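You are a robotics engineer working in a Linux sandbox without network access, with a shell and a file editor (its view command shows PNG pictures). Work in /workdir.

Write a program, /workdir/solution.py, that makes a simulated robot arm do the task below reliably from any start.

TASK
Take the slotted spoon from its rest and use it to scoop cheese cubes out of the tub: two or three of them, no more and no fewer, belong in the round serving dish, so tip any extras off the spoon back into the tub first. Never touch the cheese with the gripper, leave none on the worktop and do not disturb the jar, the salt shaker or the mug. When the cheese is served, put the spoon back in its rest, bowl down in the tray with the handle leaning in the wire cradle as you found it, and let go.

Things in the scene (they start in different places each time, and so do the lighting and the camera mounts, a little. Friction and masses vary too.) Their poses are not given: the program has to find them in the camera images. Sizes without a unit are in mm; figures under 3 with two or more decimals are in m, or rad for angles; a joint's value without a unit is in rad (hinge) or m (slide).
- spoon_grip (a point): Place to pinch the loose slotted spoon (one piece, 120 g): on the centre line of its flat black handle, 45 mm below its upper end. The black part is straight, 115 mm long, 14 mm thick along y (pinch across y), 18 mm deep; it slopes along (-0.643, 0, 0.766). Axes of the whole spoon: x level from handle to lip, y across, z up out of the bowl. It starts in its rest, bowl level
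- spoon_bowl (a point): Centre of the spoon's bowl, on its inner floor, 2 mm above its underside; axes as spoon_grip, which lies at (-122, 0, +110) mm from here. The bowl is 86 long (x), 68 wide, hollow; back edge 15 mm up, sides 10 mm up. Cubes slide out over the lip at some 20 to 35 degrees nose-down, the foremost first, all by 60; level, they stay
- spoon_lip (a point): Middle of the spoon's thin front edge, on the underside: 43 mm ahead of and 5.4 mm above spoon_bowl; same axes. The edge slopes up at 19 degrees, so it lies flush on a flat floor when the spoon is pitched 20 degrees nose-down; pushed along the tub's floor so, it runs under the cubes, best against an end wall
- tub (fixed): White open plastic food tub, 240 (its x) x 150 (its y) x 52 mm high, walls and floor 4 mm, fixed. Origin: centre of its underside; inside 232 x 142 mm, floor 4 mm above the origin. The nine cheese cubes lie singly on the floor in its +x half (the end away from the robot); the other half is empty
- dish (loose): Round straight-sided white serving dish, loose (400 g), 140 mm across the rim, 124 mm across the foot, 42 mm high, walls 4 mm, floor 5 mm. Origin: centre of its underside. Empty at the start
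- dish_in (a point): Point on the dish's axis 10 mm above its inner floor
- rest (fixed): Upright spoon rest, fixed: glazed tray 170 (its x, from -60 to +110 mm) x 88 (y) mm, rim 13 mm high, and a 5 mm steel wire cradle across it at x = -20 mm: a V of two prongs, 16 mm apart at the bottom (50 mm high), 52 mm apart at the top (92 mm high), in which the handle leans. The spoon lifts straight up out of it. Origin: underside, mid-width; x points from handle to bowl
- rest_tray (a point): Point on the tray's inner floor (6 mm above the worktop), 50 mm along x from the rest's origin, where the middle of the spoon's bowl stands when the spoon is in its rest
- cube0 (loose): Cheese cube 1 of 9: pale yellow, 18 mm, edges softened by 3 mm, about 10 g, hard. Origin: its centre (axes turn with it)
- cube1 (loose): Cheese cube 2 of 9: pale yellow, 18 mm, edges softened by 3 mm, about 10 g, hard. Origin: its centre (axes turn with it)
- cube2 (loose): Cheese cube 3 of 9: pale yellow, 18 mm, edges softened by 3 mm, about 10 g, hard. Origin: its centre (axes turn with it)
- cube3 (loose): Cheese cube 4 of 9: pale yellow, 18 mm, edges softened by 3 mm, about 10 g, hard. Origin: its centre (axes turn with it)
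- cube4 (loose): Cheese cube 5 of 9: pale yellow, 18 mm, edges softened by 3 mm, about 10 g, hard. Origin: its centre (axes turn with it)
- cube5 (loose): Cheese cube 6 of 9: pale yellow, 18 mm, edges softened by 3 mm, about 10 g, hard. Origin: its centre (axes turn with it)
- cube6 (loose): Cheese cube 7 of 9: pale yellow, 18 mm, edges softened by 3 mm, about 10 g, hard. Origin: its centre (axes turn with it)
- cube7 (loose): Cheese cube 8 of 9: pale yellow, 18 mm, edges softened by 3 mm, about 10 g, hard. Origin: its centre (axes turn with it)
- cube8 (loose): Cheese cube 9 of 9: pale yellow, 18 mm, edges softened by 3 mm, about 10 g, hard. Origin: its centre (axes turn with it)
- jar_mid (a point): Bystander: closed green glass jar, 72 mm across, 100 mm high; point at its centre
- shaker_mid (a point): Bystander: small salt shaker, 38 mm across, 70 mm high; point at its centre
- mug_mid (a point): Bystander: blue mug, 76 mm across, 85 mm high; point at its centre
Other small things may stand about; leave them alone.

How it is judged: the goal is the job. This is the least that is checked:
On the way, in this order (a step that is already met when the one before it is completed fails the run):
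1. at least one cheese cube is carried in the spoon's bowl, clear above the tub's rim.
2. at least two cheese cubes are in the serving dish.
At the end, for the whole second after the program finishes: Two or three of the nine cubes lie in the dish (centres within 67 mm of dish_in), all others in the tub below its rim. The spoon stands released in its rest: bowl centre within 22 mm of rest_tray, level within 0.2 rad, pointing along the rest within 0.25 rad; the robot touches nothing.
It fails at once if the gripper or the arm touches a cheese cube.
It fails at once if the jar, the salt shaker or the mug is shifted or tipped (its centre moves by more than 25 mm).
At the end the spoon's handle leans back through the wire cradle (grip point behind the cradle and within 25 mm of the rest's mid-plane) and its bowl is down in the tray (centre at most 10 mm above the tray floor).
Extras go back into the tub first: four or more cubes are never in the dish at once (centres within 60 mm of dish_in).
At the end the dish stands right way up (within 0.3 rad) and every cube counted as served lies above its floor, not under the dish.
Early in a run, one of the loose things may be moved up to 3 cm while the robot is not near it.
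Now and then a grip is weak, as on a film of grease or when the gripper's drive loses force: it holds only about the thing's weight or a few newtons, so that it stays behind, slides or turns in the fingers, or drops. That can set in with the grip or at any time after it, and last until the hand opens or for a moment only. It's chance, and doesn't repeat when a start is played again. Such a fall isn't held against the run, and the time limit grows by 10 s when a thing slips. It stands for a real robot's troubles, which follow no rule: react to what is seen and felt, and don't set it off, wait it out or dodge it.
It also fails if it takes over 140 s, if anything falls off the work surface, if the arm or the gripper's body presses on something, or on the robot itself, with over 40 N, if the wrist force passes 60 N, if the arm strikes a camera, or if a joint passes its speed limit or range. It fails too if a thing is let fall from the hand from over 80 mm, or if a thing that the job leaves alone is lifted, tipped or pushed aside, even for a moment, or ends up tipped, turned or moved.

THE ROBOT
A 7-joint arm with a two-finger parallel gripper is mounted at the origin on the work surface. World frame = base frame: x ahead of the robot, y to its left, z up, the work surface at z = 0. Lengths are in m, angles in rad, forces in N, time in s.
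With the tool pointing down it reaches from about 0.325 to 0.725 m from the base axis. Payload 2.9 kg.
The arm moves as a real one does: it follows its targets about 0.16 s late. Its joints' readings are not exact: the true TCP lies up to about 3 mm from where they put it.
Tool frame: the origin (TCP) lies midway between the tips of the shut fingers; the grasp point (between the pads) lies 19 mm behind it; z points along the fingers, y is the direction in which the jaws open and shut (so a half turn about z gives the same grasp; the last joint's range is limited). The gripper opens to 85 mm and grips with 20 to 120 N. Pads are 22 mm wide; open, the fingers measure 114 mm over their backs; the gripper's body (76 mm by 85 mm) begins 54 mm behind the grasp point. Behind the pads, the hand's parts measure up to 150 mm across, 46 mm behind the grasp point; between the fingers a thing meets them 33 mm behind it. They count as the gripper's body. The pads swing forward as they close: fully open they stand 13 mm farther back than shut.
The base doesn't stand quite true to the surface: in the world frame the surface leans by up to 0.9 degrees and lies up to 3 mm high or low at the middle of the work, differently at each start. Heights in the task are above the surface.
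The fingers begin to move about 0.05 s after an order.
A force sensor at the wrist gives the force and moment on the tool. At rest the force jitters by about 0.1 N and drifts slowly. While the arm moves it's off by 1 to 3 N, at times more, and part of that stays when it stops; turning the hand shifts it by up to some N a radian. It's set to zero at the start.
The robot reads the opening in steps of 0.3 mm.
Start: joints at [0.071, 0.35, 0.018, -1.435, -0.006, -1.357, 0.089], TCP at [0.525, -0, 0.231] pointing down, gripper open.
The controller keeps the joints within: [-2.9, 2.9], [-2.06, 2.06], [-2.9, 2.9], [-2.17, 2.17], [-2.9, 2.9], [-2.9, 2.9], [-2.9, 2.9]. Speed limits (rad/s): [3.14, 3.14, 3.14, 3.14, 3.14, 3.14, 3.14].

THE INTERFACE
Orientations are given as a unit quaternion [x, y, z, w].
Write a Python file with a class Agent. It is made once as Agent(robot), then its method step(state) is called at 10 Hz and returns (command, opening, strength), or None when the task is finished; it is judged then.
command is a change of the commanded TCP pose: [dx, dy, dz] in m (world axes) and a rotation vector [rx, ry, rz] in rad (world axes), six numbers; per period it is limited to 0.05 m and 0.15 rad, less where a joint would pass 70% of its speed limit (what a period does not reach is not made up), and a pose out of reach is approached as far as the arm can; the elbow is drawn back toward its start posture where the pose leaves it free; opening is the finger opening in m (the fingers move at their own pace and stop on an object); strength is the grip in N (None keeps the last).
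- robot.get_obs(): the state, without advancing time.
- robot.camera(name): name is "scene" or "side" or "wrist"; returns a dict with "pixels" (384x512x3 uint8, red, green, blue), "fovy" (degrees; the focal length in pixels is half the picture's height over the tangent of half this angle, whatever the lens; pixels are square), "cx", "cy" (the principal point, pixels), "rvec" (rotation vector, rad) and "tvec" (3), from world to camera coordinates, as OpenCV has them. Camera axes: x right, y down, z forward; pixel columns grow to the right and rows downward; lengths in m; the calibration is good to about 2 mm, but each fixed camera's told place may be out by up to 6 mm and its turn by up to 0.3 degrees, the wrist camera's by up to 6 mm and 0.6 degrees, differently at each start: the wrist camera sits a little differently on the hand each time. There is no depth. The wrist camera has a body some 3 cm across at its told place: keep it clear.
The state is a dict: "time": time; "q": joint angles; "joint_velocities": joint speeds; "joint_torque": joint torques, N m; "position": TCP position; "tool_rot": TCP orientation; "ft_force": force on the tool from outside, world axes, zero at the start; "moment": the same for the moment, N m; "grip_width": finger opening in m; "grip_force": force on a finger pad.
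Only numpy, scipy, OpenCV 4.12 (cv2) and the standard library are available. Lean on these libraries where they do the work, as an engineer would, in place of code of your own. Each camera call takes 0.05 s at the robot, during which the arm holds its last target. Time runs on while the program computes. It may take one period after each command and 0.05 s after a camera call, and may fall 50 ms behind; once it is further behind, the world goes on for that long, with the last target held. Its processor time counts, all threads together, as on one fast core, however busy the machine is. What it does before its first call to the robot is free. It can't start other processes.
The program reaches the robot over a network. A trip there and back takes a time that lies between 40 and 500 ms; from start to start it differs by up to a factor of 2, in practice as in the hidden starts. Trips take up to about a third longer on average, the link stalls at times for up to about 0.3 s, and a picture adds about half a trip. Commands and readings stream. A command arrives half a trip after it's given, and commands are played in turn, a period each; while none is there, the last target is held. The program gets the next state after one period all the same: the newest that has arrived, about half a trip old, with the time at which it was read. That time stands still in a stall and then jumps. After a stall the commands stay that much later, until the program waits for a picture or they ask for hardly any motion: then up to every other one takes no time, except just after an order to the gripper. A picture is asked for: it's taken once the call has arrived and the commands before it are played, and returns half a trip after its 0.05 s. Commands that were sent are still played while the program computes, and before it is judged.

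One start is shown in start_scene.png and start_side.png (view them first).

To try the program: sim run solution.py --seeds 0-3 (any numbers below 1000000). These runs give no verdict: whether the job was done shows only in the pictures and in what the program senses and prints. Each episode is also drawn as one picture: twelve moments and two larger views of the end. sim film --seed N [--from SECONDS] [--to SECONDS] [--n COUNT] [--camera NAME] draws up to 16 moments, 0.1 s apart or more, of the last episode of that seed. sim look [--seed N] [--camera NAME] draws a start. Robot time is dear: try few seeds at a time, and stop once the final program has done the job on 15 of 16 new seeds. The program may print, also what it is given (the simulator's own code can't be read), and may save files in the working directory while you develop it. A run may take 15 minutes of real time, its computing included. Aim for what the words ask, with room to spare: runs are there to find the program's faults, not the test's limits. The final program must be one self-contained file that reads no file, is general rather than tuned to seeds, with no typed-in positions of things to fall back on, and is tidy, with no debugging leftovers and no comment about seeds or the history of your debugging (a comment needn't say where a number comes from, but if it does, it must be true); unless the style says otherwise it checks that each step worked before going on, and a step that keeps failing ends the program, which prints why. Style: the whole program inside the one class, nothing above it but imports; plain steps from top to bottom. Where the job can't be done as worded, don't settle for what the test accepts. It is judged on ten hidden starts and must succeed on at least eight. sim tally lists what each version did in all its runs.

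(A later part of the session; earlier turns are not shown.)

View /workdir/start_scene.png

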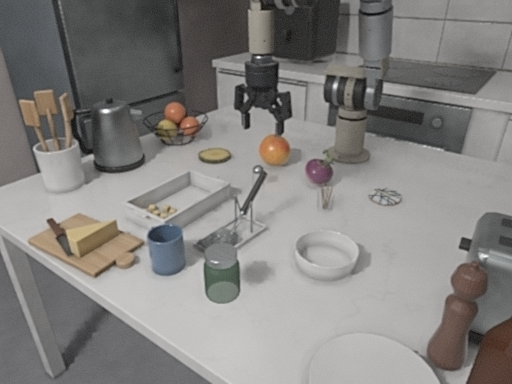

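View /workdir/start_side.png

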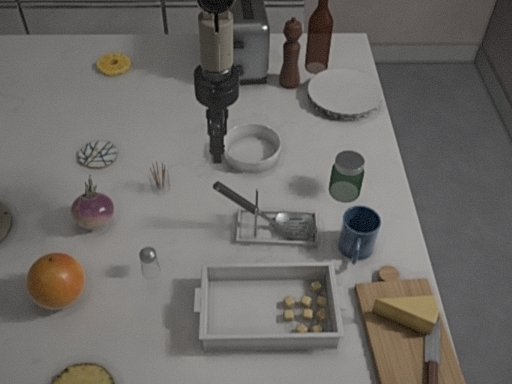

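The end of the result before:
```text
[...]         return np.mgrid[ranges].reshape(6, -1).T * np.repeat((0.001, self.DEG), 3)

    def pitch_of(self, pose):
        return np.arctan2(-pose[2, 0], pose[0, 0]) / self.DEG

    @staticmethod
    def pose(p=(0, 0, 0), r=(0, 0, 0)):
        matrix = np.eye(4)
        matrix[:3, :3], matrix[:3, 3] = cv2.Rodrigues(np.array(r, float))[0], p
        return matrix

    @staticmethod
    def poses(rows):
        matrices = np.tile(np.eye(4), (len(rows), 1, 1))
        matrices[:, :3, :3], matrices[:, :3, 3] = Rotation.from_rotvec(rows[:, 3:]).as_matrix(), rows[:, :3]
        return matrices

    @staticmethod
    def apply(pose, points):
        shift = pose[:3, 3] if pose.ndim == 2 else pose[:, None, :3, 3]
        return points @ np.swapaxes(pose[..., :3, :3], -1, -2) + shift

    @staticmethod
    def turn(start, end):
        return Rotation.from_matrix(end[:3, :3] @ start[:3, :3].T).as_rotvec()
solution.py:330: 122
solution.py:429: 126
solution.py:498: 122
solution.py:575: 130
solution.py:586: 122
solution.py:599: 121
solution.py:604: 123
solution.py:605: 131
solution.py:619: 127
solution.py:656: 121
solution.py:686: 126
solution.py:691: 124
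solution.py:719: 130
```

```bash
cd /workdir && cat -n solution.py | sed -n 1,460p
```

```bash
cd /workdir && cat -n solution.py | sed -n 460,900p
```

```bash
cd /workdir && cat mk.sh hook.py inj.py; sim tally | tail -30
```

```text
     1	import itertools
     2	
     3	import cv2
     4	import numpy as np
     5	from scipy.ndimage import map_coordinates
     6	from scipy.optimize import least_squares
     7	from scipy.spatial.transform import Rotation
     8	
     9	
    10	class Agent:
    11	    """Serves two or three cheese cubes with the slotted spoon and puts the spoon back.
    12	
    13	    The job is a generator that yields one motion command per control period.
    14	    Poses are 4x4 matrices, lengths are in m; a spoon's pitch is in degrees, nose-down.
    15	    """
    16	
    17	    DEG = np.pi / 180
    18	    GRIP = np.array([-0.122, 0.0, 0.110])       # these four in the spoon's frame
    19	    HANDLE = np.array([-0.643, 0.0, 0.766])
    20	    LIP = np.array([0.043, 0.0, 0.0054])
    21	    PINCH = GRIP + 0.018 * HANDLE               # high enough to keep the handle's end off the palm
    22	    PADS = np.array([0.0, 0.0, -0.019])         # grasp point in the tool frame
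    23	    WRIST = np.array([0.0, 0.0, -0.313])        # wrist centre in the tool frame
    24	    NEAREST, FARTHEST = 0.387, 0.775            # usable distances from shoulder to wrist
    25	    HIGH = 0.19                                 # lip height at which even a dangling spoon clears everything
    26	    IN_TUB, IN_DISH = (-0.110, 0.110, 0.065), (-0.056, 0.056, 0.056)    # x from, x to, half width
    27	    FIRM, GENTLE = 100.0, 20.0                  # grip forces
    28	
    29	    class Slip(Exception):
    30	        """The spoon has moved in the fingers or left them."""
    31	
    32	    class Failure(Exception):
    33	        """The job cannot be finished."""
    34	
    35	    def __init__(self, robot):
    36	        self.robot = robot
    37	        self.opening, self.strength = 0.085, self.FIRM
    38	        self.mount_error, self.table = np.eye(4), np.eye(4)
    39	        self.deadline = 139.0
    40	        self.holding = False
    41	        self.served, self.room = 0, 3           # cubes seen in the dish, and how many more it may take
    42	        self.on_the_way = 0                     # cubes taken to the dish but not yet counted in it
    43	        self.lane = 0.0
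    44	        self.build_models()
    45	        self.steps = self.job()
    46	
    47	    def step(self, state):
    48	        self.state = state
    49	        try:
    50	            if state["time"] > self.deadline:
    51	                raise self.Failure("out of time")
    52	            if self.holding and state["grip_width"] < 0.007:
    53	                self.holding = False
    54	                command = self.steps.throw(self.Slip("the spoon has left the fingers"))
    55	            else:
    56	                command = next(self.steps)
    57	            return command, self.opening, self.strength
    58	        except StopIteration:
    59	            return None
    60	        except self.Failure as reason:
    61	            self.say(f"stopped: {reason}")
    62	            return None
    63	
    64	    def say(self, text):
    65	        print(f"{self.state['time']:5.1f} s: {text}")
    66	
    67	    # ------------------------------------------------------------------ the job
    68	
    69	    def job(self):
    70	        yield from self.survey()
    71	        for attempt in range(5):
    72	            try:
    73	                if attempt:
    74	                    yield from self.recover()
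    75	                if self.more_to_serve():
    76	                    yield from self.take_spoon()
    77	                    yield from self.serve_cheese()
    78	                    yield from self.put_spoon_back()
    79	                yield from self.check_spoon_rests()
    80	                break
    81	            except self.Slip as what:
    82	                self.say(what)
    83	                self.deadline = 149.0           # a slip adds 10 s to the time limit
    84	        else:
    85	            raise self.Failure("the spoon keeps slipping")
    86	        if self.served not in (2, 3):
    87	            raise self.Failure(f"the spoon is back, but the dish holds {self.served} cubes")
    88	        self.say(f"done: {self.served} cubes served, spoon back in its rest")
    89	
    90	    def more_to_serve(self):
    91	        """Whether the dish is short of cubes and there is time for another scoop."""
    92	        return self.served < 2 and self.state["time"] < self.deadline - 37
    93	
    94	    def survey(self):
    95	        """Find tub, rest and dish, and how the wrist camera and the worktop really lie."""
    96	        self.target = self.tool()
    97	        first = self.look()
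    98	        self.mount = first["told"] @ self.tool()
    99	        for height in (0.37, 0.41, 0.33):
   100	            yield from self.move(self.viewpoint(np.eye(4), 0.50, 0, height))
   101	            yield from self.wait(5)
   102	            views = [self.look()]
   103	            found = {name: self.find_rim(views[0], name) for name in self.rims}
   104	            self.state = self.robot.get_obs()
   105	            self.target = self.tool()
   106	            if any(place is None for place in found.values()):
   107	                continue
   108	            for name in ("tub", "rest"):
   109	                yield from self.move(self.viewpoint(self.on_table(found[name]), -0.07, 0, 0.27))
   110	                yield from self.wait(3)
   111	                views.append(self.look())
   112	            if self.calibrate(first, views, found):
   113	                return
   114	        raise self.Failure("cannot make out the tub, the rest and the dish")
   115	
   116	    def take_spoon(self):
   117	        """Pinch the handle, and check after a short lift that the spoon has come along."""
   118	        for _ in range(4):
   119	            self.opening, self.strength = 0.05, self.GENTLE
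   120	            self.home = yield from self.locate_spoon()
   121	            grasp = self.grasp_for(self.home)
   122	            yield from self.move(grasp @ self.pose((0, 0, -0.08)))
   123	            yield from self.move(grasp, speed=0.1)
   124	            yield from self.settle(0.0012)
   125	            self.opening = 0.0
   126	            yield from self.wait(8)
   127	            self.strength = self.FIRM
   128	            yield from self.wait(3)
   129	            self.held, self.reading = np.linalg.inv(self.tool()) @ self.home, 0.0
   130	            if 0.010 < self.state["grip_width"] < 0.016:
   131	                yield from self.move(self.pose((0, 0, 0.025)) @ grasp, speed=0.06)
   132	                yield from self.wait(3)
   133	                view = self.look()
   134	                reading = self.handle_reading(view)
   135	                if self.state["grip_width"] > 0.010 and reading is not None and abs(reading) < 3.5:
   136	                    self.holding, self.reading = True, reading
   137	                    yield from self.move_spoon(self.spoon_at(self.rest, 0.13, 0, self.HIGH, 0))
   138	                    return
   139	                self.strength = self.GENTLE
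   140	                yield from self.lower_until_touch(0.025, self.state["ft_force"][2], speed=0.01)
   141	            self.say("the grip did not hold, trying again")
   142	            yield from self.release()
   143	        raise self.Failure("cannot get a grip on the spoon")
   144	
   145	    def serve_cheese(self):
   146	        load = 0
   147	        for _ in range(6):
   148	            if not load:
   149	                if not self.more_to_serve():
   150	                    return
   151	                load = yield from self.scoop()
   152	            load = yield from self.tip_extras(load)
   153	            if load:
   154	                load = yield from self.pour(load)
   155	
   156	    def scoop(self):
   157	        """Push the spoon along the tub's floor to the end wall and lift; returns the cubes caught."""
   158	        view = yield from self.look_past_spoon(self.tub, 0.065)
   159	        load = yield from self.leftovers(view)
   160	        if load:
   161	            return load
   162	        cubes = self.find_cubes(view, self.camera(view) @ self.tub, self.IN_TUB, strict=0.4)
   163	        self.lane, start = self.choose_lane(cubes)
   164	
   165	        def sweeping(x, z):
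   166	            """Near the back wall the spoon has to stand steeper to fit in."""
   167	            return self.spoon_at(self.tub, x, self.lane, z, np.interp(x, (-0.06, -0.02), (42, 20)))
   168	
   169	        yield from self.move_spoon(sweeping(start, 0.125))
   170	        yield from self.move_spoon(sweeping(start, 0.07))
   171	        yield from self.settle()
   172	        self.check_grip()
   173	        unloaded = self.state["ft_force"][2]
   174	        yield from self.move_spoon(sweeping(start, 0.011), speed=0.08)
   175	        touched = yield from self.lower_until_touch(0.016, unloaded)
   176	        height = self.apply(np.linalg.inv(self.tub) @ self.tool() @ self.held, self.LIP)[2]
   177	        if not touched or height > 0.011:
   178	            self.say("the lip did not come down on the tub's floor")
   179	            yield from self.move_spoon(self.spoon_at(self.tub, start, self.lane, self.HIGH, 10))
   180	            return 0
   181	
   182	        yield from self.wait(6)
   183	        for x in np.r_[np.arange(start, -0.02, 0.0012), np.arange(max(start, -0.02), 0.095, 0.0035),
   184	                       np.linspace(0.096, 0.113, 9), [0.113] * 6]:
   185	            height += 0.001 * np.interp(self.state["ft_force"][2] - unloaded, (0, 2, 4, 14), (-0.08, -0.02, 0, 0.13))
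   186	            yield self.command(sweeping(x, height) @ np.linalg.inv(self.held))
   187	        yield from self.move_spoon(self.spoon_at(self.tub, 0.111, self.lane, height + 0.022, 0), spin=0.35)
   188	        return (yield from self.seat_and_count())
   189	
   190	    def seat_and_count(self):
   191	        """Over the tub, raise the nose so that the cubes slide back into the bowl, and count them."""
   192	        yield from self.move_spoon(self.spoon_at(self.tub, 0.085, 0.6 * self.lane, 0.13, -12), speed=0.12, spin=0.4)
   193	        yield from self.wait(5)
   194	        load = len(self.cubes_on_spoon(self.check_grip()))
   195	        self.say(f"{load} on the spoon")
   196	        return load
   197	
   198	    def leftovers(self, view):
   199	        """Cubes still on a spoon that should be empty; if there seem to be any, they are counted over the tub."""
   200	        if len(self.cubes_on_spoon(view)) == 0:
   201	            return 0
   202	        return (yield from self.seat_and_count())
   203	
   204	    def tip_extras(self, load):
   205	        """Tilt over the tub a little at a time until no more are left than the dish may take."""
   206	        for _ in range(3):
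   207	            if load <= self.room:
   208	                return load
   209	            yield from self.move_spoon(self.spoon_at(self.tub, 0.05, 0.6 * self.lane, 0.036, 14), speed=0.12)
   210	            for pitch in np.arange(17, 50, 1.5):
   211	                yield from self.move_spoon(self.spoon_at(self.tub, 0.05, 0.6 * self.lane, 0.034, pitch))
   212	                yield from self.wait(2)
   213	                if len(self.cubes_on_spoon(self.look())) <= self.room:
   214	                    break
   215	            yield from self.move_spoon(self.spoon_at(self.tub, 0.05, 0.6 * self.lane, 0.045, 8), spin=1.0)
   216	            load = yield from self.seat_and_count()
   217	        if load > self.room:
   218	            raise self.Failure("the extra cubes will not come off the spoon")
   219	        return load
   220	
   221	    def pour(self, load):
   222	        """Carry the cubes to the dish, count them once more, slide them in; returns those still on the spoon."""
   223	        self.on_the_way = load
   224	        yield from self.move_spoon(self.spoon_at(self.tub, 0.075, 0.6 * self.lane, 0.155, -2))
   225	        yield from self.move_spoon(self.spoon_at(self.dish, 0.03, 0, 0.155, 0), speed=0.25)
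   226	        yield from self.settle(0.003)
   227	        view = self.check_grip()
   228	        load = len(self.cubes_on_spoon(view))
   229	        if load > self.room:
   230	            self.on_the_way = 0
   231	            return max(load, (yield from self.seat_and_count()))
   232	        if load < self.on_the_way:
   233	            self.say(f"only {load} of the {self.on_the_way} cubes have come along")
   234	        self.on_the_way = max(load, self.on_the_way)
   235	        self.locate_dish(view)
   236	        dish = self.facing_dish(45)
   237	        yield from self.move_spoon(self.spoon_at(dish, 0.015, 0, 0.07, 6), speed=0.15)
   238	        yield from self.move_spoon(self.spoon_at(dish, 0.012, 0, 0.034, 18), speed=0.08)
   239	        for pitch in (45, 60):
   240	            dish = self.facing_dish(pitch)
   241	            yield from self.move_spoon(self.spoon_at(dish, -0.015, 0, 0.032, pitch), spin=0.35)
   242	            yield from self.wait(6)
   243	            if len(self.cubes_on_spoon(self.look(), reach=0.028)) == 0:
   244	                break
   245	        yield from self.move_spoon(self.spoon_at(dish, -0.015, 0, 0.07, pitch))
   246	        yield from self.move_spoon(self.spoon_at(dish, 0.0, 0, self.HIGH, 10), spin=0.9)
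   247	        view = yield from self.look_past_spoon(self.dish, 0.03)
   248	        self.count_dish(view)
   249	        return (yield from self.leftovers(view))
   250	
   251	    def count_dish(self, view):
   252	        """One cube may lie hidden under another, so the room left is reckoned with care."""
   253	        self.served = len(self.find_cubes(view, self.camera(view) @ self.dish, self.IN_DISH))
   254	        expected, self.on_the_way = 3 - self.room + self.on_the_way, 0
   255	        self.room = 3 - np.clip(expected, self.served, self.served + (self.served > 0))
   256	        self.say(f"{self.served} in the dish" + ("" if self.served == expected else f", {expected} expected"))
   257	
   258	    def put_spoon_back(self):
   259	        """Lower the spoon to where it was found, feeling for anything in the way, and let go."""
   260	        yield from self.move_spoon(self.spoon_at(self.rest, 0.12, 0, self.HIGH, 0))
   261	        self.check_grip()
   262	        yield from self.move_spoon(self.pose((0, 0, 0.06)) @ self.home)
   263	        yield from self.settle()
   264	        self.check_grip()
   265	        unloaded = self.state["ft_force"][2]
   266	        yield from self.move_spoon(self.pose((0, 0, 0.006)) @ self.home, speed=0.06)
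   267	        yield from self.lower_until_touch(0.0055, unloaded)
   268	        yield from self.release()
   269	
   270	    def check_spoon_rests(self):
   271	        spoon = yield from self.locate_spoon()
   272	        offset = np.linalg.inv(self.rest) @ spoon
   273	        bowl = offset[:3, 3] - (0.05, 0, 0.006)
   274	        if np.linalg.norm(bowl) > 0.021 or offset[2, 2] < np.cos(0.19):
   275	            raise self.Slip("the spoon lies askew in its rest")
   276	
   277	    def recover(self):
   278	        """After a slip, get the spoon back into its rest and see what has become of the cheese."""
   279	        pads = self.apply(self.target, self.PADS)
   280	        yield from self.move(self.pose((0, 0, max(0.32 - pads[2], 0))) @ self.target, speed=0.15)
   281	        if self.holding:
   282	            yield from self.lay_turned_spoon()
   283	        else:
   284	            yield from self.fetch_fallen_spoon()
   285	        if self.on_the_way:
   286	            yield from self.move(self.viewpoint(self.dish, -0.08, 0, 0.27))
   287	            yield from self.settle(0.003)
   288	            view = self.look()
   289	            self.locate_dish(view)
   290	            self.count_dish(view)
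   291	
   292	    def lay_turned_spoon(self):
   293	        """Stand the spoon on its lip in the tray and let it pivot in the fingers back into the cradle."""
   294	        views = []
   295	        for x in (-0.07, 0.02):
   296	            hand = self.rest @ self.pose((x, 0, 0.31), (0, -20 * self.DEG, 0)) @ self.pose(r=(np.pi, 0, 0))
   297	            yield from self.move(hand, speed=0.2)
   298	            yield from self.settle()
   299	            views.append(self.look())
   300	        self.find_turned_spoon(views)
   301	        pinch = self.apply(np.linalg.inv(self.held), self.PADS)
   302	        first, last = (self.pitch_of(np.linalg.inv(self.rest) @ spoon) for spoon in (hand @ self.held, self.home))
   303	        along = np.linspace(-0.043, 0.043, 21)
   304	        underside = np.c_[along, 0 * along, 0.0074 * (along / 0.043) ** 2 - 0.002]
   305	
   306	        def hand_for(pitch, clearance):
   307	            spoon = self.spoon_at(np.eye(4), np.interp(pitch, (last, 20), (0.105, 0.085)), 0, 0, pitch)
   308	            spoon[2, 3] += 0.006 + clearance - self.apply(spoon, underside)[:, 2].min()
   309	            return self.pose(self.apply(self.rest @ spoon, pinch) - self.apply(hand, self.PADS)) @ hand
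   310	
   311	        yield from self.move(hand_for(first, 0.09))
   312	        unloaded = self.state["ft_force"][2]
   313	        yield from self.move(hand_for(first, 0.012), speed=0.1)
   314	        self.strength = self.GENTLE
   315	        yield from self.lower_until_touch(0.018, unloaded, speed=0.008)
   316	        for pitch in np.linspace(first, last, int(abs(first - last) / 1.5) + 2):
   317	            yield self.command(hand_for(pitch, 0.0))
   318	        yield from self.wait(4)
   319	        yield from self.release()
   320	
   321	    def fetch_fallen_spoon(self):
   322	        """Find the spoon wherever it lies, pick it up as it allows and set it in its rest."""
   323	        self.opening = 0.085
   324	        middle, views = np.clip(self.target[1, 3], -0.2, 0.2), []
   325	        for aside in (-0.1, 0, 0.1):
   326	            yield from self.move(self.viewpoint(np.eye(4), 0.46 + 0.3 * abs(aside), middle + aside, 0.43))
   327	            yield from self.wait(4)
   328	            views.append(self.look())
   329	        spoon = self.find_fallen_spoon(views)
   330	        if np.linalg.norm(spoon[:3, 3] - self.home[:3, 3]) < 0.007 and np.linalg.norm(self.turn(spoon, self.home)) < 0.08:
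   331	            return
   332	        grasp, self.held = self.free_grasp(spoon)
   333	        self.opening, self.strength = 0.032, self.GENTLE
   334	        yield from self.move(self.pose((0, 0, 0.1)) @ grasp @ self.pose((0, 0, -0.06)))
   335	        yield from self.move(grasp @ self.pose((0, 0, -0.06)))
   336	        yield from self.settle()
   337	        yield from self.move(grasp, speed=0.06)
   338	        yield from self.settle()
   339	        self.opening = 0.0
   340	        yield from self.wait(8)
   341	        self.strength, self.holding = self.FIRM, True
   342	        yield from self.move(self.pose((0, 0, 0.17)) @ grasp, speed=0.12)
   343	        yield from self.move_spoon(self.pose((0.02, 0, 0.13)) @ self.home, speed=0.2)
   344	        yield from self.move_spoon(self.pose((0, 0, 0.06)) @ self.home)
   345	        yield from self.settle()
   346	        unloaded = self.state["ft_force"][2]
   347	        yield from self.move_spoon(self.pose((0, 0, 0.018)) @ self.home, speed=0.05)
   348	        yield from self.lower_until_touch(0.028, unloaded, speed=0.006)
   349	        yield from self.release()
   350	        yield from self.move(self.pose((0, 0, 0.06)) @ self.target)
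   351	
   352	    # ------------------------------------------------------------------ shared steps
   353	
   354	    def release(self):
   355	        self.holding = False
   356	        self.opening = 0.05
   357	        for _ in range(3):
   358	            yield from self.wait(9)
   359	            if self.state["grip_width"] > 0.02:
   360	                break
   361	        else:
   362	            raise self.Failure("the fingers do not open")
   363	        yield from self.move(self.target @ self.pose((0, 0, -0.075)), speed=0.15)
   364	
   365	    def locate_spoon(self):
   366	        """Pose of the spoon in its rest, seen from just above the handle."""
   367	        for aside in (0, 0.04):
   368	            yield from self.move(self.grasp_for(self.home) @ self.pose((0, aside, -0.085)))
   369	            yield from self.settle()
   370	            spoon = self.find_spoon_in_rest(self.look())
   371	            if spoon is not None:
   372	                return spoon
   373	        raise self.Slip("the spoon does not lie in its rest")
   374	
   375	    def look_past_spoon(self, frame, ahead):
   376	        """A picture into the tub or the dish, with the spoon held to one side of it."""
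   377	        here = self.apply(np.linalg.inv(frame) @ self.target @ self.held, self.LIP)
   378	        side = np.sign(here[1]) if abs(here[1]) > 0.1 else np.sign(self.rest[1, 3] - frame[1, 3])
   379	        yield from self.move_spoon(self.spoon_at(frame, ahead, 0.135 * side, self.HIGH, 0))
   380	        yield from self.wait(3)
   381	        view = self.check_grip()
   382	        self.refine_hold(view)
   383	        return view
   384	
   385	    def check_grip(self):
   386	        """Take a wrist picture, make sure the spoon sits as it did, and hand the picture on."""
   387	        view = self.look()
   388	        if self.state["grip_force"] < 10:
   389	            raise self.Slip("the grip has lost its force")
   390	        if not self.sits_firm(view):
   391	            raise self.Slip("the spoon has turned in the fingers")
   392	        return view
   393	
   394	    def choose_lane(self, cubes):
   395	        """The line along the tub most likely to catch the number wanted, and a free place to start on it."""
   396	        if len(cubes) == 0:
   397	            raise self.Failure("no cheese to be seen in the tub")
   398	        options = []
   399	        for lane, start in itertools.product(np.linspace(-0.031, 0.031, 32), np.arange(-0.06, 0.061, 0.01)):
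   400	            ahead, aside = cubes[:, 0] - start, np.abs(cubes[:, 1] - lane)
   401	            odds = np.array([1.0])
   402	            for chance in 1 / (1 + np.exp((aside[ahead > 0] - 0.026) / 0.003)):
   403	                odds = np.convolve(odds, (1 - chance, chance))
   404	            catch = np.arange(len(odds))
   405	            worth = np.select([catch == 0, self.served + catch < 2, catch <= self.room], [0.0, 0.4, 1.0], 0.4)
   406	            beneath = (aside < 0.046) & (-0.075 < ahead) & (ahead < 0.019)
   407	            options.append((odds @ worth - beneath.sum() + 0.1 * start - 0.15 * (start < -0.025), lane, start))
   408	        return max(options)[1:]
   409	
   410	    def facing_dish(self, pitch):
   411	        """The dish's frame, turned just enough for a pour at this pitch to be within reach."""
   412	        for yaw in sorted(np.arange(-80, 81, 5) * self.DEG, key=abs):
   413	            dish = self.dish @ self.pose(r=(0, 0, yaw))
   414	            if self.stretch(self.spoon_at(dish, -0.015, 0, 0.07, pitch) @ np.linalg.inv(self.held)) < self.FARTHEST:
   415	                return dish
   416	        raise self.Failure("the dish is out of reach")
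   417	
   418	    def grasp_for(self, spoon):
   419	        """Tool pose on the handle, leaning back so that the wrist camera sees the whole bowl."""
   420	        for lean in np.arange(21, 9, -1) * self.DEG:
   421	            grasp = spoon @ self.pose(self.PINCH, (0, -lean, 0)) @ self.pose(r=(np.pi, 0, 0)) @ self.pose(-self.PADS)
   422	            if self.stretch(grasp) > self.NEAREST:
   423	                break
   424	        return grasp
   425	
   426	    def free_grasp(self, spoon):
   427	        """The most upright grasp on a fallen spoon that keeps the hand clear; also the spoon's pose in the hand."""
   428	        hand = np.array([(a * x, b * y, z) for a in (-1, 0, 1) for b in (-1, 1)
   429	                         for x, y, z in ((0.011, 0.016, 0), (0.011, 0.024, 0), (0.014, 0.036, -0.03), (0.02, 0.066, -0.065))])
   430	        end = self.GRIP + 0.045 * self.HANDLE
   431	        options = []
   432	        for along, lean, roll in itertools.product((0.018, 0, -0.015), range(-55, 21, 5), (0, -15, 15, -30, 30)):
   433	            pinch = self.pose(self.GRIP + along * self.HANDLE)
   434	            hold = self.pose(r=(0, -lean * self.DEG, 0)) @ self.pose(r=(np.pi, 0, 0)) @ self.pose(-self.PADS)
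   435	            grasp, held = spoon @ pinch @ self.pose(r=roll * self.DEG * self.HANDLE) @ hold, np.linalg.inv(pinch @ hold)
   436	            if (grasp[2, 2] < -0.6 and self.NEAREST < self.stretch(grasp) < self.FARTHEST
   437	                    and self.apply(held, end)[2] > -0.048 and self.clear(self.apply(grasp, hand))):
   438	                options.append((abs(roll) * 0.02 + grasp[2, 2], grasp, held))
   439	        if not options:
   440	            raise self.Failure("the spoon has fallen so that it cannot be picked up")
   441	        return min(options, key=lambda option: option[0])[1:]
   442	
   443	    def clear(self, points):
   444	        """Whether points keep above the worktop, the tub with its cheese, the dish and the rest."""
   445	        tub, dish, rest = (self.apply(np.linalg.inv(frame), points) for frame in (self.tub, self.dish, self.rest))
   446	        floor = np.select([(np.abs(tub[:, :2]) < (0.108, 0.063)).all(1), (np.abs(tub[:, :2]) < (0.14, 0.085)).all(1),
   447	                           np.linalg.norm(dish[:, :2], axis=1) < 0.076,
   448	                           (np.abs(rest[:, :2] + (0.02, 0)) < (0.01, 0.04)).all(1),
   449	                           (np.abs(rest[:, :2] - (0.025, 0)) < (0.09, 0.05)).all(1)],
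   450	                          [0.03, 0.055, 0.045, 0.097, 0.016], 0.003)
   451	        return (tub[:, 2] > floor).all()
   452	
   453	    def viewpoint(self, frame, x, y, z):
   454	        return frame @ self.pose((x, y, z), (0, -15 * self.DEG, 0)) @ self.pose(r=(np.pi, 0, 0))
   455	
   456	    def spoon_at(self, frame, x, y, z, pitch):
   457	        """Pose of the spoon with its lip at a point of a frame, pointing along that frame's x."""
   458	        return frame @ self.pose((x, y, z), (0, pitch * self.DEG, 0)) @ self.pose(-self.LIP)
   459	
   460	    # ------------------------------------------------------------------ motion
```

```text
   460	    # ------------------------------------------------------------------ motion
   461	
   462	    def tool(self):
   463	        return self.pose(self.state["position"], Rotation.from_quat(self.state["tool_rot"]).as_rotvec())
   464	
   465	    def stretch(self, tool):
   466	        """Distance from the shoulder to the wrist."""
   467	        return np.linalg.norm(self.apply(tool, self.WRIST) - (0, 0, 0.228))
   468	
   469	    def command(self, goal):
   470	        change = np.r_[goal[:3, 3] - self.target[:3, 3], self.turn(self.target, goal)]
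   471	        self.target = goal
   472	        return change
   473	
   474	    def wait(self, periods):
   475	        for _ in range(periods):
   476	            yield np.zeros(6)
   477	
   478	    def settle(self, tolerance=0.002):
   479	        """Wait for the arm to reach its target; if it does not, make up what was lost on the way."""
   480	        for _ in range(3):
   481	            for _ in range(18):
   482	                if np.linalg.norm(self.state["position"] - self.target[:3, 3]) < tolerance:
   483	                    return
   484	                yield np.zeros(6)
   485	            goal, self.target = self.target, self.tool()
   486	            yield from self.move(goal)
   487	        raise self.Failure("the arm does not reach its target")
   488	
   489	    def move(self, goal, speed=0.3, spin=0.8, pivot=np.zeros(3)):
   490	        """Smooth move in which the pivot, a point of the tool frame, runs straight."""
   491	        while self.stretch(goal) < self.NEAREST and goal[2, 3] > 0.15:
   492	            goal = self.pose((0, 0, 0.005)) @ goal
   493	        start, end = self.target @ self.pose(pivot), goal @ self.pose(pivot)
   494	        shift, turn = end[:3, 3] - start[:3, 3], self.turn(start, end)
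   495	        distance = np.linalg.norm(shift)
   496	        before, after = (np.arctan2(*self.apply(tool, self.WRIST)[1::-1]) for tool in (self.target, goal))
   497	        twist = abs(turn[2] - (after - before))     # what the last joint has to make up for the first
   498	        seconds = max(1.5 * max(distance / speed, np.linalg.norm(turn) / spin, twist / 0.9), 2.2 * np.sqrt(distance), 0.1)
   499	        for u in np.linspace(0, 1, int(np.ceil(seconds * 10)) + 1)[1:]:
   500	            u = u * u * (3 - 2 * u)
   501	            now = self.pose(r=u * turn) @ start
   502	            now[:3, 3] = start[:3, 3] + u * shift
   503	            yield self.command(now @ self.pose(-pivot))
   504	
   505	    def move_spoon(self, goal, speed=0.3, spin=0.7):
   506	        yield from self.move(goal @ np.linalg.inv(self.held), speed, spin, self.apply(self.held, self.LIP))
   507	
   508	    def lower_until_touch(self, depth, unloaded, speed=0.004):
   509	        """Creep down until the wrist feels contact, then take back the overshoot."""
   510	        steps = int(depth / speed * 10)
   511	        for k in range(steps + 7):
   512	            if self.state["ft_force"][2] - unloaded > 2.0:
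   513	                yield self.command(self.pose((0, 0, self.state["position"][2] - self.target[2, 3])) @ self.target)
   514	                return True
   515	            yield self.command(self.pose((0, 0, -0.1 * speed * (k < steps))) @ self.target)
   516	        return False
   517	
   518	    # ------------------------------------------------------------------ finding things
   519	
   520	    def look(self):
   521	        shot = self.robot.camera("wrist")
   522	        focal = shot["pixels"].shape[0] / 2 / np.tan(shot["fovy"] * self.DEG / 2)
   523	        grey = cv2.cvtColor(shot["pixels"], cv2.COLOR_RGB2GRAY).astype(np.float32)
   524	        return {"rgb": shot["pixels"], "grey": cv2.GaussianBlur(grey, (0, 0), 0.7),
   525	                "K": np.array([[focal, 0, shot["cx"]], [0, focal, shot["cy"]], [0, 0, 1]]),
   526	                "told": self.pose(shot["tvec"], shot["rvec"]),
   527	                "rows": 255}                    # the fingers are in the way below this row
   528	
   529	    def camera(self, view):
   530	        return self.mount_error @ view["told"]
   531	
   532	    def on_table(self, place):
   533	        return self.table @ self.pose((place[0], place[1], 0), (0, 0, place[2]))
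   534	
   535	    def find_rim(self, view, name, near=None):
   536	        """Rough (x, y, yaw) of a rim, by matching edge directions in a plan view of the work area."""
   537	        points, along, _ = self.rims[name]
   538	        cell, x_max, y_max = 0.002, 0.80, 0.42
   539	        plane = (self.camera(view) @ self.table @ self.pose((0, 0, points[0, 2])))[:3, [0, 1, 3]]
   540	        warp = view["K"] @ plane @ [[0, -cell, x_max], [-cell, 0, y_max], [0, 0, 1]]
   541	        plan = cv2.warpPerspective(view["grey"], warp, (420, 220), flags=cv2.INTER_LINEAR | cv2.WARP_INVERSE_MAP,
   542	                                   borderMode=cv2.BORDER_REPLICATE)
   543	        slope = -np.dstack(np.gradient(plan))
   544	        slope /= np.linalg.norm(slope, axis=2, keepdims=True) + 3
   545	        places = np.dstack(np.meshgrid(x_max - cell * np.arange(220), y_max - cell * np.arange(420), indexing="ij"))
   546	        allowed = None if near is None else (np.linalg.norm(places - near, axis=2) < 0.05).astype(np.uint8)
   547	        best, place = 0.2, None
   548	        for yaw in [0.0] if name == "dish" else np.arange(-30, 31, 2) * self.DEG:
   549	            turn = self.pose(r=(0, 0, yaw))
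   550	            cells = np.rint(75 - self.apply(turn, points)[:, :2] / cell).astype(int)
   551	            tangent = self.apply(turn, along)
   552	            kernel = np.zeros((151, 151, 2), np.float32)
   553	            kernel[cells[:, 0], cells[:, 1]] = np.c_[tangent[:, 1], -tangent[:, 0]] / len(points)
   554	            match = sum(cv2.filter2D(slope[..., k], -1, kernel[..., k], borderType=cv2.BORDER_CONSTANT) for k in (0, 1))
   555	            _, score, _, (column, row) = cv2.minMaxLoc(match, allowed)
   556	            if score > best:
   557	                best, place = score, np.r_[places[row, column], yaw]
   558	        return place
   559	
   560	    def calibrate(self, first, views, found):
   561	        """Fit camera mount, worktop, tub and rest together to the finger pads and the rims."""
   562	        def mount(x):
   563	            return self.pose(x[:3], x[3:6])
   564	
   565	        def table(x):
   566	            return self.pose((0.55, 0, x[6]), (x[7], x[8], 0)) @ self.pose((-0.55, 0, 0))
   567	
   568	        def thing(x, k):
   569	            return table(x) @ self.pose((x[9 + 3 * k], x[10 + 3 * k], 0), (0, 0, x[11 + 3 * k]))
   570	
   571	        fingers = dict(first, rows=380)
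   572	        shifts = self.grid(np.s_[-10:11, -10:11, -9:10:3, :1, :1, :1])
   573	        shift = shifts[self.contrast(fingers, self.poses(shifts) @ self.mount, self.pads, 50).argmax()]
   574	        outlines = [(fingers, lambda x: mount(x) @ self.mount, lambda _: self.pads)]
   575	        outlines += [(view, lambda x, view=view, k=k: mount(x) @ view["told"] @ thing(x, k), lambda _, name=name: self.rims[name])
   576	                     for k, name in enumerate(("tub", "rest")) for view in views]
   577	        prior = np.r_[np.zeros(9), found["tub"], found["rest"]]
   578	        sigma = np.r_[[0.004] * 3, [0.008] * 3, 0.003, 0.008, 0.008, [0.05, 0.05, 0.2] * 2]
   579	        moved = -(views[0]["told"][:3, :3].T @ shift[:3])[:2]
   580	        x, share = self.fit(outlines, prior + np.r_[shift, 0, 0, 0, moved, 0, moved, 0], prior, sigma, (5, 3, 2))
   581	        if min(share[0], share[1:4].max(), share[4:].max()) < 0.55:
   582	            return False
   583	        self.mount_error, self.table = mount(x), table(x)
   584	        self.tub, self.rest = thing(x, 0), thing(x, 1) @ self.pose((-0.025, 0, 0))
   585	        self.dish = self.on_table(found["dish"])
   586	        self.home = self.rest @ self.pose((0.062, 0, 0.008), (0, -6 * self.DEG, 0))     # until the spoon is seen close up
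   587	        return True
   588	
   589	    def locate_dish(self, view):
   590	        """The dish is loose, so it is looked for afresh around where it last stood."""
   591	        place = self.find_rim(view, "dish", self.dish[:2, 3])
   592	        if place is None:
   593	            raise self.Failure("the dish is no longer to be seen")
   594	        self.dish = self.on_table(place)
   595	
   596	    def find_spoon_in_rest(self, view):
   597	        """Fit the outline; leaning in the cradle, the spoon lifts its nose as it slides forward."""
   598	        def lying(rows):
   599	            return self.rest @ self.poses(rows + (0.05, 0, 0.008, 0, 0, 0) + np.outer(rows[:, 0], (0, 0, 0, 0, -8.2, 0)))
   600	
   601	        eye = self.camera(view)
   602	        guesses = self.grid(np.s_[-14:21:1.5, -6:7:2, :1, :1, -2:3:1, -8:9:1])
   603	        score = self.contrast(view, eye @ lying(guesses), self.spoon_outline(eye @ lying(np.zeros((1, 6)))[0]), 50)
   604	        outlines = [(view, lambda x: eye @ lying(x[None])[0], shape) for shape in (self.handle_outline, self.bowl_outline)]
   605	        x, share = self.fit(outlines, guesses[score.argmax()], np.zeros(6), np.r_[0.02, 0.003, 0.001, 0.02, 0.02, 0.04], (4, 3, 2))
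   606	        return lying(x[None])[0] if share[0] > 0.6 else None
   607	
   608	    def shifted_in_hand(self, change):
   609	        """The spoon's pose in the tool frame after a shift and a turn about the grasp point."""
   610	        pivot = self.pose(self.apply(np.linalg.inv(self.held), self.PADS))
   611	        return self.held @ pivot @ change @ np.linalg.inv(pivot)
   612	
   613	    def handle_reading(self, view):
   614	        """Turn in the fingers, in degrees, that puts the black handle's lower end where it is seen, or None."""
   615	        turns = self.grid(np.s_[:1, :1, :1, :1, -9:9:0.1, :1])
   616	        seen = self.mount_error @ self.mount @ self.shifted_in_hand(self.poses(turns))
   617	        end = self.GRIP - 0.069 * self.HANDLE + 0.007 * np.cross((0, 1, 0), self.HANDLE)
   618	        at = self.project(view, seen, end + np.outer(np.arange(-5, 6), (0, 0.001, 0)))
   619	        beyond, on = (np.mean([self.sample(view, at + (0, way * rows)) for rows in (1, 2, 4)], axis=(0, 2)) for way in (-1, 1))
   620	        k = np.argmax(beyond / (on + 10))
   621	        outline = self.handle_outline(seen[k])
   622	        lower_part = (outline[0] - self.GRIP) @ self.HANDLE < -0.035
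   623	        sides = self.contrast(view, seen[k], [column[lower_part] for column in outline], 15)
   624	        return turns[k, 4] / self.DEG if beyond[k] > 1.15 * on[k] and sides > 0.65 else None
   625	
   626	    def sits_firm(self, view):
   627	        """Whether the spoon is still where it was in the hand; a small turn is taken into its pose."""
   628	        reading = self.handle_reading(view)
   629	        if reading is None or abs(reading - self.reading) > 4.5:
   630	            return False
   631	        self.held = self.shifted_in_hand(self.pose(r=(0, (reading - self.reading) * self.DEG, 0)))
   632	        return True
   633	
   634	    def fit_spoon_in_hand(self, views, shape, guesses, sigma):
   635	        """Correct the spoon's pose in the hand from an outline of it, starting from the likeliest guess."""
   636	        eye = self.mount_error @ self.mount
   637	        seen = eye @ self.shifted_in_hand(self.poses(guesses))
   638	        guess = guesses[sum(self.contrast(view, seen, shape(eye @ self.held), 30) for view in views).argmax()]
   639	        outlines = [(view, lambda x: eye @ self.shifted_in_hand(self.pose(x[:3], x[3:])), shape) for view in views]
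   640	        x, share = self.fit(outlines, guess, guess, sigma, (3, 2))
   641	        self.held = self.shifted_in_hand(self.pose(x[:3], x[3:]))
   642	        return share.mean()
   643	
   644	    def refine_hold(self, view):
   645	        hand_at_home = self.home @ np.linalg.inv(self.held)
   646	        guesses = self.grid(np.s_[:1, :1, :1, :1, -3:3.1:0.2, :1])
   647	        self.fit_spoon_in_hand([view], self.spoon_outline, guesses, np.r_[0.0005, 0.0005, 0.0002, 0.005, 0.01, 0.005])
   648	        self.home = hand_at_home @ self.held
   649	        self.reading = self.handle_reading(view) or 0.0
   650	
   651	    def find_turned_spoon(self, views):
   652	        """Search every way the spoon can turn and slide between the pads."""
   653	        guesses = self.grid(np.s_[:1, -3:4:1.5, -24:13:4, :1, -20:75:0.4, :1])
   654	        guesses[:, 0] = guesses[:, 2] * self.HANDLE[0] / self.HANDLE[2]
   655	        guesses[:, :3] = Rotation.from_rotvec(guesses[:, 3:]).apply(guesses[:, :3])
   656	        if self.fit_spoon_in_hand(views, self.bowl_outline, guesses, np.r_[0.003, 0.001, 0.003, 0.01, 0.03, 0.01]) < 0.4:
   657	            raise self.Failure("cannot see how the spoon hangs in the fingers")
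   658	
   659	    def dark_bars(self, views):
   660	        """Centres and directions of handle-sized bars in space that are dark in every view, best first."""
   661	        cell, corner = 0.004, np.array([0.32, -0.44, 0.004])
   662	        voxels = corner + cell * np.moveaxis(np.mgrid[:110, :220, :38], 0, -1)
   663	        dark = np.inf
   664	        for view in views:
   665	            matt = cv2.morphologyEx(view["grey"], cv2.MORPH_OPEN, np.ones((7, 7)))
   666	            depth = cv2.GaussianBlur(1 - matt / cv2.morphologyEx(matt, cv2.MORPH_CLOSE, np.ones((21, 21))), (0, 0), 2)
   667	            depth[view["rows"]:] = 0
   668	            at = self.project(view, self.camera(view), voxels.reshape(110, -1, 3)).astype(np.float32)
   669	            dark = np.minimum(dark, cv2.remap(depth, at, None, cv2.INTER_LINEAR).reshape(voxels.shape[:3]))
   670	        centres = voxels.reshape(-1, 3)[np.argsort(-dark, axis=None)[:4000:8]]
   671	        heading, slope = (np.mgrid[0:360:8, 0:57:8].reshape(2, -1) * self.DEG)
   672	        ways = np.c_[np.cos(heading) * np.cos(slope), np.sin(heading) * np.cos(slope), np.sin(slope)]
   673	        bars = centres[:, None, None] + ways[:, None] * np.linspace(-0.05, 0.05, 9)[:, None]
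   674	        score = map_coordinates(dark, np.moveaxis((bars - corner) / cell, -1, 0), order=1).mean(-1)
   675	        for _ in range(4):
   676	            k, way = np.unravel_index(score.argmax(), score.shape)
   677	            yield centres[k], ways[way]
   678	            score[np.linalg.norm(centres - centres[k], axis=1) < 0.03] = 0
   679	
   680	    def find_fallen_spoon(self, views):
   681	        """Fit the handle to a dark bar, then turn the spoon about it until the bowl fits too."""
   682	        bar_to_spoon = np.linalg.inv(self.pose(self.GRIP - 0.013 * self.HANDLE, (0, -40 * self.DEG, 0)))
   683	
   684	        def likeliest(bars, shape):
   685	            spoons = bars @ bar_to_spoon
   686	            score = sum(self.contrast(view, self.camera(view) @ spoons, shape(self.camera(view) @ spoons[len(bars) // 2]), 30)
   687	                        for view in views)
   688	            return bars[score.argmax()]
   689	
   690	        def fitted(bar, shapes):
   691	            outlines = [(view, lambda x, view=view: self.camera(view) @ bar @ self.pose(x[:3], x[3:]) @ bar_to_spoon, shape)
   692	                        for shape in shapes for view in views]
   693	            x, share = self.fit(outlines, np.zeros(6), np.zeros(6), np.repeat((0.01, 0.1), 3), (6, 4, 2))
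   694	            return bar @ self.pose(x[:3], x[3:]), share.reshape(len(shapes), -1).mean(1)
   695	
   696	        nearby = self.poses(self.grid(np.s_[-21:22:3, -21:22:3, :1, -15:16:5, -15:16:5, :1]))
   697	        rolls = [self.poses(self.grid(np.s_[:1, :1, -12:13:2, :1, :1, roll:roll + 90:3])) for roll in range(0, 360, 90)]
   698	        for centre, way in self.dark_bars(views):
   699	            bar = self.pose(centre, Rotation.align_vectors([way], [(0, 0, 1)])[0].as_rotvec())
   700	            bar, _ = fitted(likeliest(bar @ nearby, self.handle_outline), [self.handle_outline])
   701	            fits = [fitted(likeliest(bar @ self.pose(r=(0, end, 0)) @ quarter, lambda _: self.bowl_rim),
   702	                           [self.handle_outline, self.bowl_outline]) for end in (0, np.pi) for quarter in rolls]
   703	            bar, share = max(fits, key=lambda fit: fit[1].sum())
   704	            if share[0] > 0.65 and share[1] > 0.45:
   705	                return bar @ bar_to_spoon
   706	        raise self.Failure("the spoon has fallen and is not to be seen")
   707	
   708	    def cubes_on_spoon(self, view, reach=0.036):
   709	        return self.find_cubes(view, self.mount_error @ self.mount @ self.held, (-0.034, reach, 0.026))
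   710	
   711	    def find_cubes(self, view, seen, region, strict=1.0):
   712	        """Centres of the fewest cubes whose outlines explain the yellow in a region.
   713	
   714	        The lower `strict` is, the more of a cube may be hidden.
   715	        """
   716	        rgb = cv2.GaussianBlur(view["rgb"].astype(np.float32), (0, 0), 0.8)
   717	        yellow = rgb[..., :2].min(2) - rgb[..., 2] > 0.09 * rgb.mean(2) + 6
   718	        cell, margin, height = 0.0015, 12, 0.013
   719	        x, y = (np.arange(low - margin * cell, high + margin * cell, cell) for low, high in (region[:2], (-region[2], region[2])))
   720	        plane = np.dstack([*np.meshgrid(x, y, indexing="ij"), np.full((len(x), len(y)), height)])
   721	        at = self.project(view, seen, plane).astype(np.float32)
   722	        evidence = cv2.remap(np.where(yellow, 1, -strict).astype(np.float32), at, None, cv2.INTER_LINEAR)
   723	        if evidence.max() <= 0:
   724	            return np.zeros((0, 2))
   725	
   726	        ray = plane[evidence > 0].mean(0) - np.linalg.inv(seen)[:3, 3]
   727	        stamps = []
   728	        for yaw in np.arange(0, 90, 15) * self.DEG:
   729	            corners = self.apply(self.pose(r=(0, 0, yaw)), self.cube_solid)
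   730	            shadow = (corners - corners[:, 2:] * ray / ray[2])[:, 1::-1] / cell + margin
   731	            fine = cv2.fillConvexPoly(np.zeros((8 * (2 * margin + 1),) * 2, np.float32),
   732	                                      cv2.convexHull(np.rint(8 * shadow + 3.5).astype(np.int32)), 1.0)
   733	            stamps.append(cv2.resize(fine, None, fx=1 / 8, fy=1 / 8, interpolation=cv2.INTER_AREA))
   734	
   735	        def cover(cubes):
   736	            covered = np.zeros_like(evidence)
   737	            for k, row, column in cubes:
   738	                patch = covered[row:row + 2 * margin + 1, column:column + 2 * margin + 1]
   739	                np.maximum(patch, stamps[k], out=patch)
   740	            return covered
   741	
   742	        def best_next(cubes):
   743	            rest = np.minimum(evidence, evidence * (1 - cover(cubes)))
   744	            gain = np.array([cv2.matchTemplate(rest, stamp, cv2.TM_CCORR) for stamp in stamps])
   745	            return np.unravel_index(gain.argmax(), gain.shape)
   746	
   747	        cubes, explained = [], 0.0
   748	        while len(cubes) < 9:
   749	            trial = cubes + [best_next(cubes)]
   750	            for _ in range(2 * len(trial)):
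   751	                trial = trial[1:] + [best_next(trial[1:])]
   752	            total = (evidence * cover(trial)).sum() / stamps[0].sum()
   753	            if total - explained < 0.3:
   754	                break
   755	            cubes, explained = trial, total
   756	        return np.array([plane[row + margin, column + margin, :2] for _, row, column in cubes]).reshape(-1, 2)
   757	
   758	    # ------------------------------------------------------------------ edge fitting
   759	
   760	    def project(self, view, seen, points):
   761	        pixels = self.apply(seen, points) @ view["K"].T
   762	        return pixels[..., :2] / pixels[..., 2:]
   763	
   764	    def edge_pixels(self, view, seen, outline):
   765	        """Where an outline's points fall in the picture, their normals towards the bright side, and which show."""
   766	        points, along, _ = outline
   767	        at = self.project(view, seen, points)
   768	        ahead = self.project(view, seen, points + 0.0005 * along) - at
   769	        normal = ahead[..., ::-1] * (-1, 1) / (np.linalg.norm(ahead, axis=-1, keepdims=True) + 1e-9)
   770	        return at, normal, ((at > 3) & (at < (view["grey"].shape[1] - 4, view["rows"]))).all(-1)
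   771	
   772	    @staticmethod
   773	    def sample(view, at):
   774	        return map_coordinates(view["grey"], (at[..., 1], at[..., 0]), order=1, mode="nearest")
   775	
   776	    def contrast(self, view, seen, outline, strong):
   777	        """How well an outline lies on edges of the picture, for each of many poses."""
   778	        at, normal, visible = self.edge_pixels(view, seen, outline)
   779	        rise = self.sample(view, at + 2 * normal) - self.sample(view, at - 2 * normal)
   780	        return (np.tanh(np.where(outline[2], rise, np.abs(rise)) / strong) * visible).mean(-1)
   781	
   782	    def fit(self, outlines, x, prior, sigma, reaches):
   783	        """Pull outlines (view, pose from x, shape from pose) onto edges within ever fewer pixels.
   784	
   785	        Returns the parameters and, for each outline, the share of it that lies on an edge.
   786	        """
   787	        for reach in reaches:
   788	            matches, totals = [], []
   789	            offsets = np.arange(-reach - 1, reach + 1.1, 0.5)
   790	            for view, seen, shape in outlines:
   791	                points, _, signed = outline = shape(seen(x))
   792	                at, normal, visible = self.edge_pixels(view, seen(x), outline)
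   793	                profile = self.sample(view, at[:, None] + offsets[:, None] * normal[:, None])
   794	                rise = profile[:, 4:] - profile[:, :-4]
   795	                rise = np.where(signed[:, None], rise, np.abs(rise))
   796	                peak = rise.argmax(1)
   797	                good = np.flatnonzero(visible & (rise.max(1) > 5) & (peak > 0) & (peak < rise.shape[1] - 1))
   798	                a, b, c = (rise[good, peak[good] + k] for k in (-1, 0, 1))
   799	                offset = offsets[2:-2][peak[good]] + 0.25 * (a - c) / np.minimum(a - 2 * b + c, -1e-6)
   800	                matches.append((view, seen, points[good], normal[good], at[good] + offset[:, None] * normal[good]))
   801	                totals.append(max(visible.sum(), len(points) / 3))
   802	
   803	            def misses(x):
   804	                return [((self.project(view, seen(x), points) - edge) * normal).sum(1)
   805	                        for view, seen, points, normal, edge in matches]
   806	
   807	            for _ in range(2):
   808	                weight = 0.7 / np.sqrt(1 + (np.concatenate(misses(x)) / (0.3 * reach)) ** 2)
   809	                x = x + sigma * least_squares(
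   810	                    lambda d: np.r_[weight * np.concatenate(misses(x + sigma * d)), (x - prior) / sigma + d],
   811	                    np.zeros(len(x)), max_nfev=4).x
   812	        return x, np.array([(np.abs(miss) < 1.2).sum() / total for miss, total in zip(misses(x), totals)])
   813	
   814	    # ------------------------------------------------------------------ shapes and poses
   815	
   816	    def build_models(self):
   817	        """An outline is points, their tangents, and whether the left side is known to be the darker."""
   818	        def box(a, b, z):
   819	            return np.array([[a, b, z], [-a, b, z], [-a, -b, z], [a, -b, z]])
   820	
   821	        def rim(outer, inner):
   822	            return self.join([self.edges(outer[::-1], 0.008), self.edges(inner, 0.008)])
   823	
   824	        angle = np.arange(48) * np.pi / 24
   825	        cos, sin = np.cos(angle), np.sin(angle)
   826	        self.rims = {"tub": rim(box(0.125, 0.080, 0.052), box(0.116, 0.071, 0.052)),
   827	                     "rest": rim(box(0.085, 0.044, 0.013), box(0.0805, 0.0395, 0.013)),
   828	                     "dish": rim(*(np.c_[r * cos, r * sin, np.full(48, 0.042)] for r in (0.070, 0.066)))}
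   829	        pad = np.array([[10, 50, -13], [10, 43.5, -13], [-10, 43.5, -13], [-10, 43.5, -38]]) / 1000
   830	        self.pads = self.join([self.edges(side, 0.0015, closed=False) for side in (pad, pad[::-1] * (1, -1, 1))])
   831	        u, v = (np.sign(t) * np.abs(t) ** (2 / 2.8) for t in (cos, sin))
   832	        self.bowl_solid = np.c_[0.043 * u, 0.034 * v, 0.010 - 0.0045 * u]
   833	        self.bowl_rim = self.edges(self.bowl_solid, 0.005, signed=False)
   834	        across = np.cross((0, 1, 0), self.HANDLE)
   835	        section = [(a * y, b * z) for a in (-1, 1) for b in (-1, 1) for y, z in ((0.0065, 0.005), (0.004, 0.0085))]
   836	        self.handle_solid = np.array([self.GRIP + s * self.HANDLE + (0, y, 0) + z * across
   837	                                      for s in (-0.069, 0.043) for y, z in section])
   838	        signs = np.array([(a, b, c) for a in (-1, 1) for b in (-1, 1) for c in (-1, 1)])
   839	        self.cube_solid = np.vstack([signs * np.roll((0.0086, 0.0062, 0.0062), k) for k in range(3)])
   840	
   841	    def silhouette(self, seen, solid, signed):
   842	        local = self.apply(seen, solid)
   843	        hull = cv2.convexHull((1000 * local[:, :2] / local[:, 2:]).astype(np.float32), returnPoints=False)[:, 0]
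   844	        return self.edges(solid[hull[::-1]], 0.005, signed=signed)
   845	
   846	    def handle_outline(self, seen):
   847	        return self.silhouette(seen, self.handle_solid, True)
   848	
   849	    def bowl_outline(self, seen):
   850	        return self.silhouette(seen, self.bowl_solid, False)
   851	
   852	    def spoon_outline(self, seen):
   853	        return self.join([self.handle_outline(seen), self.bowl_outline(seen)])
   854	
   855	    @staticmethod
   856	    def edges(corners, spacing, closed=True, signed=True):
   857	        points, along = [], []
   858	        for a, b in zip(corners if closed else corners[:-1], np.roll(corners, -1, 0)):
   859	            length = np.linalg.norm(b - a)
   860	            count = max(1, round(length / spacing))
   861	            points += [a + (b - a) * (k + 0.5) / count for k in range(count)]
   862	            along += [(b - a) / length] * count
   863	        return np.array(points), np.array(along), np.full(len(points), signed)
   864	
   865	    @staticmethod
   866	    def join(outlines):
   867	        return tuple(np.concatenate(column) for column in zip(*outlines))
   868	
   869	    def grid(self, ranges):
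   870	        """All combinations of three shifts, given in mm, and three turns, given in degrees."""
   871	        return np.mgrid[ranges].reshape(6, -1).T * np.repeat((0.001, self.DEG), 3)
   872	
   873	    def pitch_of(self, pose):
   874	        return np.arctan2(-pose[2, 0], pose[0, 0]) / self.DEG
   875	
   876	    @staticmethod
   877	    def pose(p=(0, 0, 0), r=(0, 0, 0)):
   878	        matrix = np.eye(4)
   879	        matrix[:3, :3], matrix[:3, 3] = cv2.Rodrigues(np.array(r, float))[0], p
   880	        return matrix
   881	
   882	    @staticmethod
   883	    def poses(rows):
   884	        matrices = np.tile(np.eye(4), (len(rows), 1, 1))
   885	        matrices[:, :3, :3], matrices[:, :3, 3] = Rotation.from_rotvec(rows[:, 3:]).as_matrix(), rows[:, :3]
   886	        return matrices
   887	
   888	    @staticmethod
   889	    def apply(pose, points):
   890	        shift = pose[:3, 3] if pose.ndim == 2 else pose[:, None, :3, 3]
   891	        return points @ np.swapaxes(pose[..., :3, :3], -1, -2) + shift
   892	
   893	    @staticmethod
   894	    def turn(start, end):
   895	        return Rotation.from_matrix(end[:3, :3] @ start[:3, :3].T).as_rotvec()
```

```text
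mk () 
{ 
    ( cat solution.py hook.py;
    echo "CFG=$1";
    cat inj.py ) > dev.py
}

import pickle as _pk, os as _os, time as _tm
np.set_printoptions(precision=4,suppress=True,linewidth=200)
class Logged(Agent):
    def __init__(s,robot):
        s.log=[];s.shots=[];s.tag='';super().__init__(robot)
    def look(s,*a,**k):
        v=super().look(*a,**k)
        s.shots.append(dict(view={k:x for k,x in v.items()},t=s.state['time'],tag=s.tag or __import__('sys')._getframe(1).f_code.co_name,at={k:(x.copy() if hasattr(x,'copy') else x) for k,x in s.__dict__.items() if k in('held','tub','rest','dish','table','mount','mount_error','target','home')}))
        return v
    def step(s,st):
        try: r=super().step(st)
        except Exception:
            import traceback;print(traceback.format_exc());r=None
        s.log.append(dict(st,target=s.target.copy(),tag=s.tag,held=getattr(s,'held',None)))
        if r is None or (st['time']>137 and not hasattr(s,'saved')):
            s.saved=1
            n='/workdir/data/r%d.pkl'%(int(_tm.time()*10)%10**7);print('saved',n,st['time'])
            for x in s.shots: x['view'].pop('grey',None)
            _pk.dump((s.log,s.shots),open(n,'wb'))
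        return r
Agent=Logged
class Inj(Agent):
    # CFG=(lane or None, step name, delay, opening, duration)
    def choose_lane(s,c):
        r=super().choose_lane(c)
        if CFG[0] is not None and not hasattr(s,'once'): s.once=1;return CFG[0],min(r[1],0.005)
        return r
    def step(s,st):
        if len(CFG)>5: st=dict(st,grip_force=100.)
        r=super().step(st)
        if r is None or CFG[1] is None: return r
        g=s.steps;names=[]
        while g is not None: names.append(g.gi_code.co_name);g=g.gi_yieldfrom
        if CFG[1] in names and r[1]==0 and not hasattr(s,'n'): s.n=0
        if hasattr(s,'n'):
            s.n+=1
            if r[1]>0: s.n=10**6
            if CFG[2]*10<s.n<=(CFG[2]+CFG[4])*10:
                if s.n==int(CFG[2]*10)+1: print('INJECT',st['time'])
                return r[0],CFG[3],20
        return r
Agent=Inj
versions 1-3: 9 runs
version 4, dev.py: 8 runs, on seeds 4-11; peak wrist force 22 N, highest fall 17 mm, largest shift of a thing to be left alone 0 mm
version 5, dev.py: 2 runs, on seeds 12-13; peak wrist force 11 N, highest fall 17 mm, largest shift of a thing to be left alone 0 mm
version 6, dev.py: 1 runs, on seeds 14; peak wrist force 2 N, highest fall 80 mm, largest shift of a thing to be left alone 0 mm
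version 7, dev.py: 1 runs, on seeds 15; peak wrist force 13 N, highest fall 11 mm, largest shift of a thing to be left alone 0 mm
version 8, dev.py: 1 runs, on seeds 16; peak wrist force 14 N, highest fall 53 mm, largest shift of a thing to be left alone 0 mm
version 9, dev.py: 1 runs, on seeds 17; peak wrist force 16 N, highest fall 101 mm, largest shift of a thing to be left alone 0 mm
version 10, dev.py: 1 runs, on seeds 18; peak wrist force 11 N, highest fall 17 mm, largest shift of a thing to be left alone 0 mm
version 11, dev.py: 1 runs, on seeds 19; peak wrist force 45 N, highest fall 0 mm, largest shift of a thing to be left alone 0 mm
version 12, dev.py: 1 runs, on seeds 17; peak wrist force 14 N, highest fall 117 mm, largest shift of a thing to be left alone 0 mm
version 13, dev.py: 1 runs, on seeds 19; peak wrist force 12 N, highest fall 12 mm, largest shift of a thing to be left alone 0 mm
version 14, dev.py: 1 runs, on seeds 20; peak wrist force 14 N, highest fall 13 mm, largest shift of a thing to be left alone 0 mm
version 15, dev.py: 1 runs, on seeds 21; peak wrist force 8 N, highest fall 65 mm, largest shift of a thing to be left alone 0 mm
The program as it stands hasn't run.
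```

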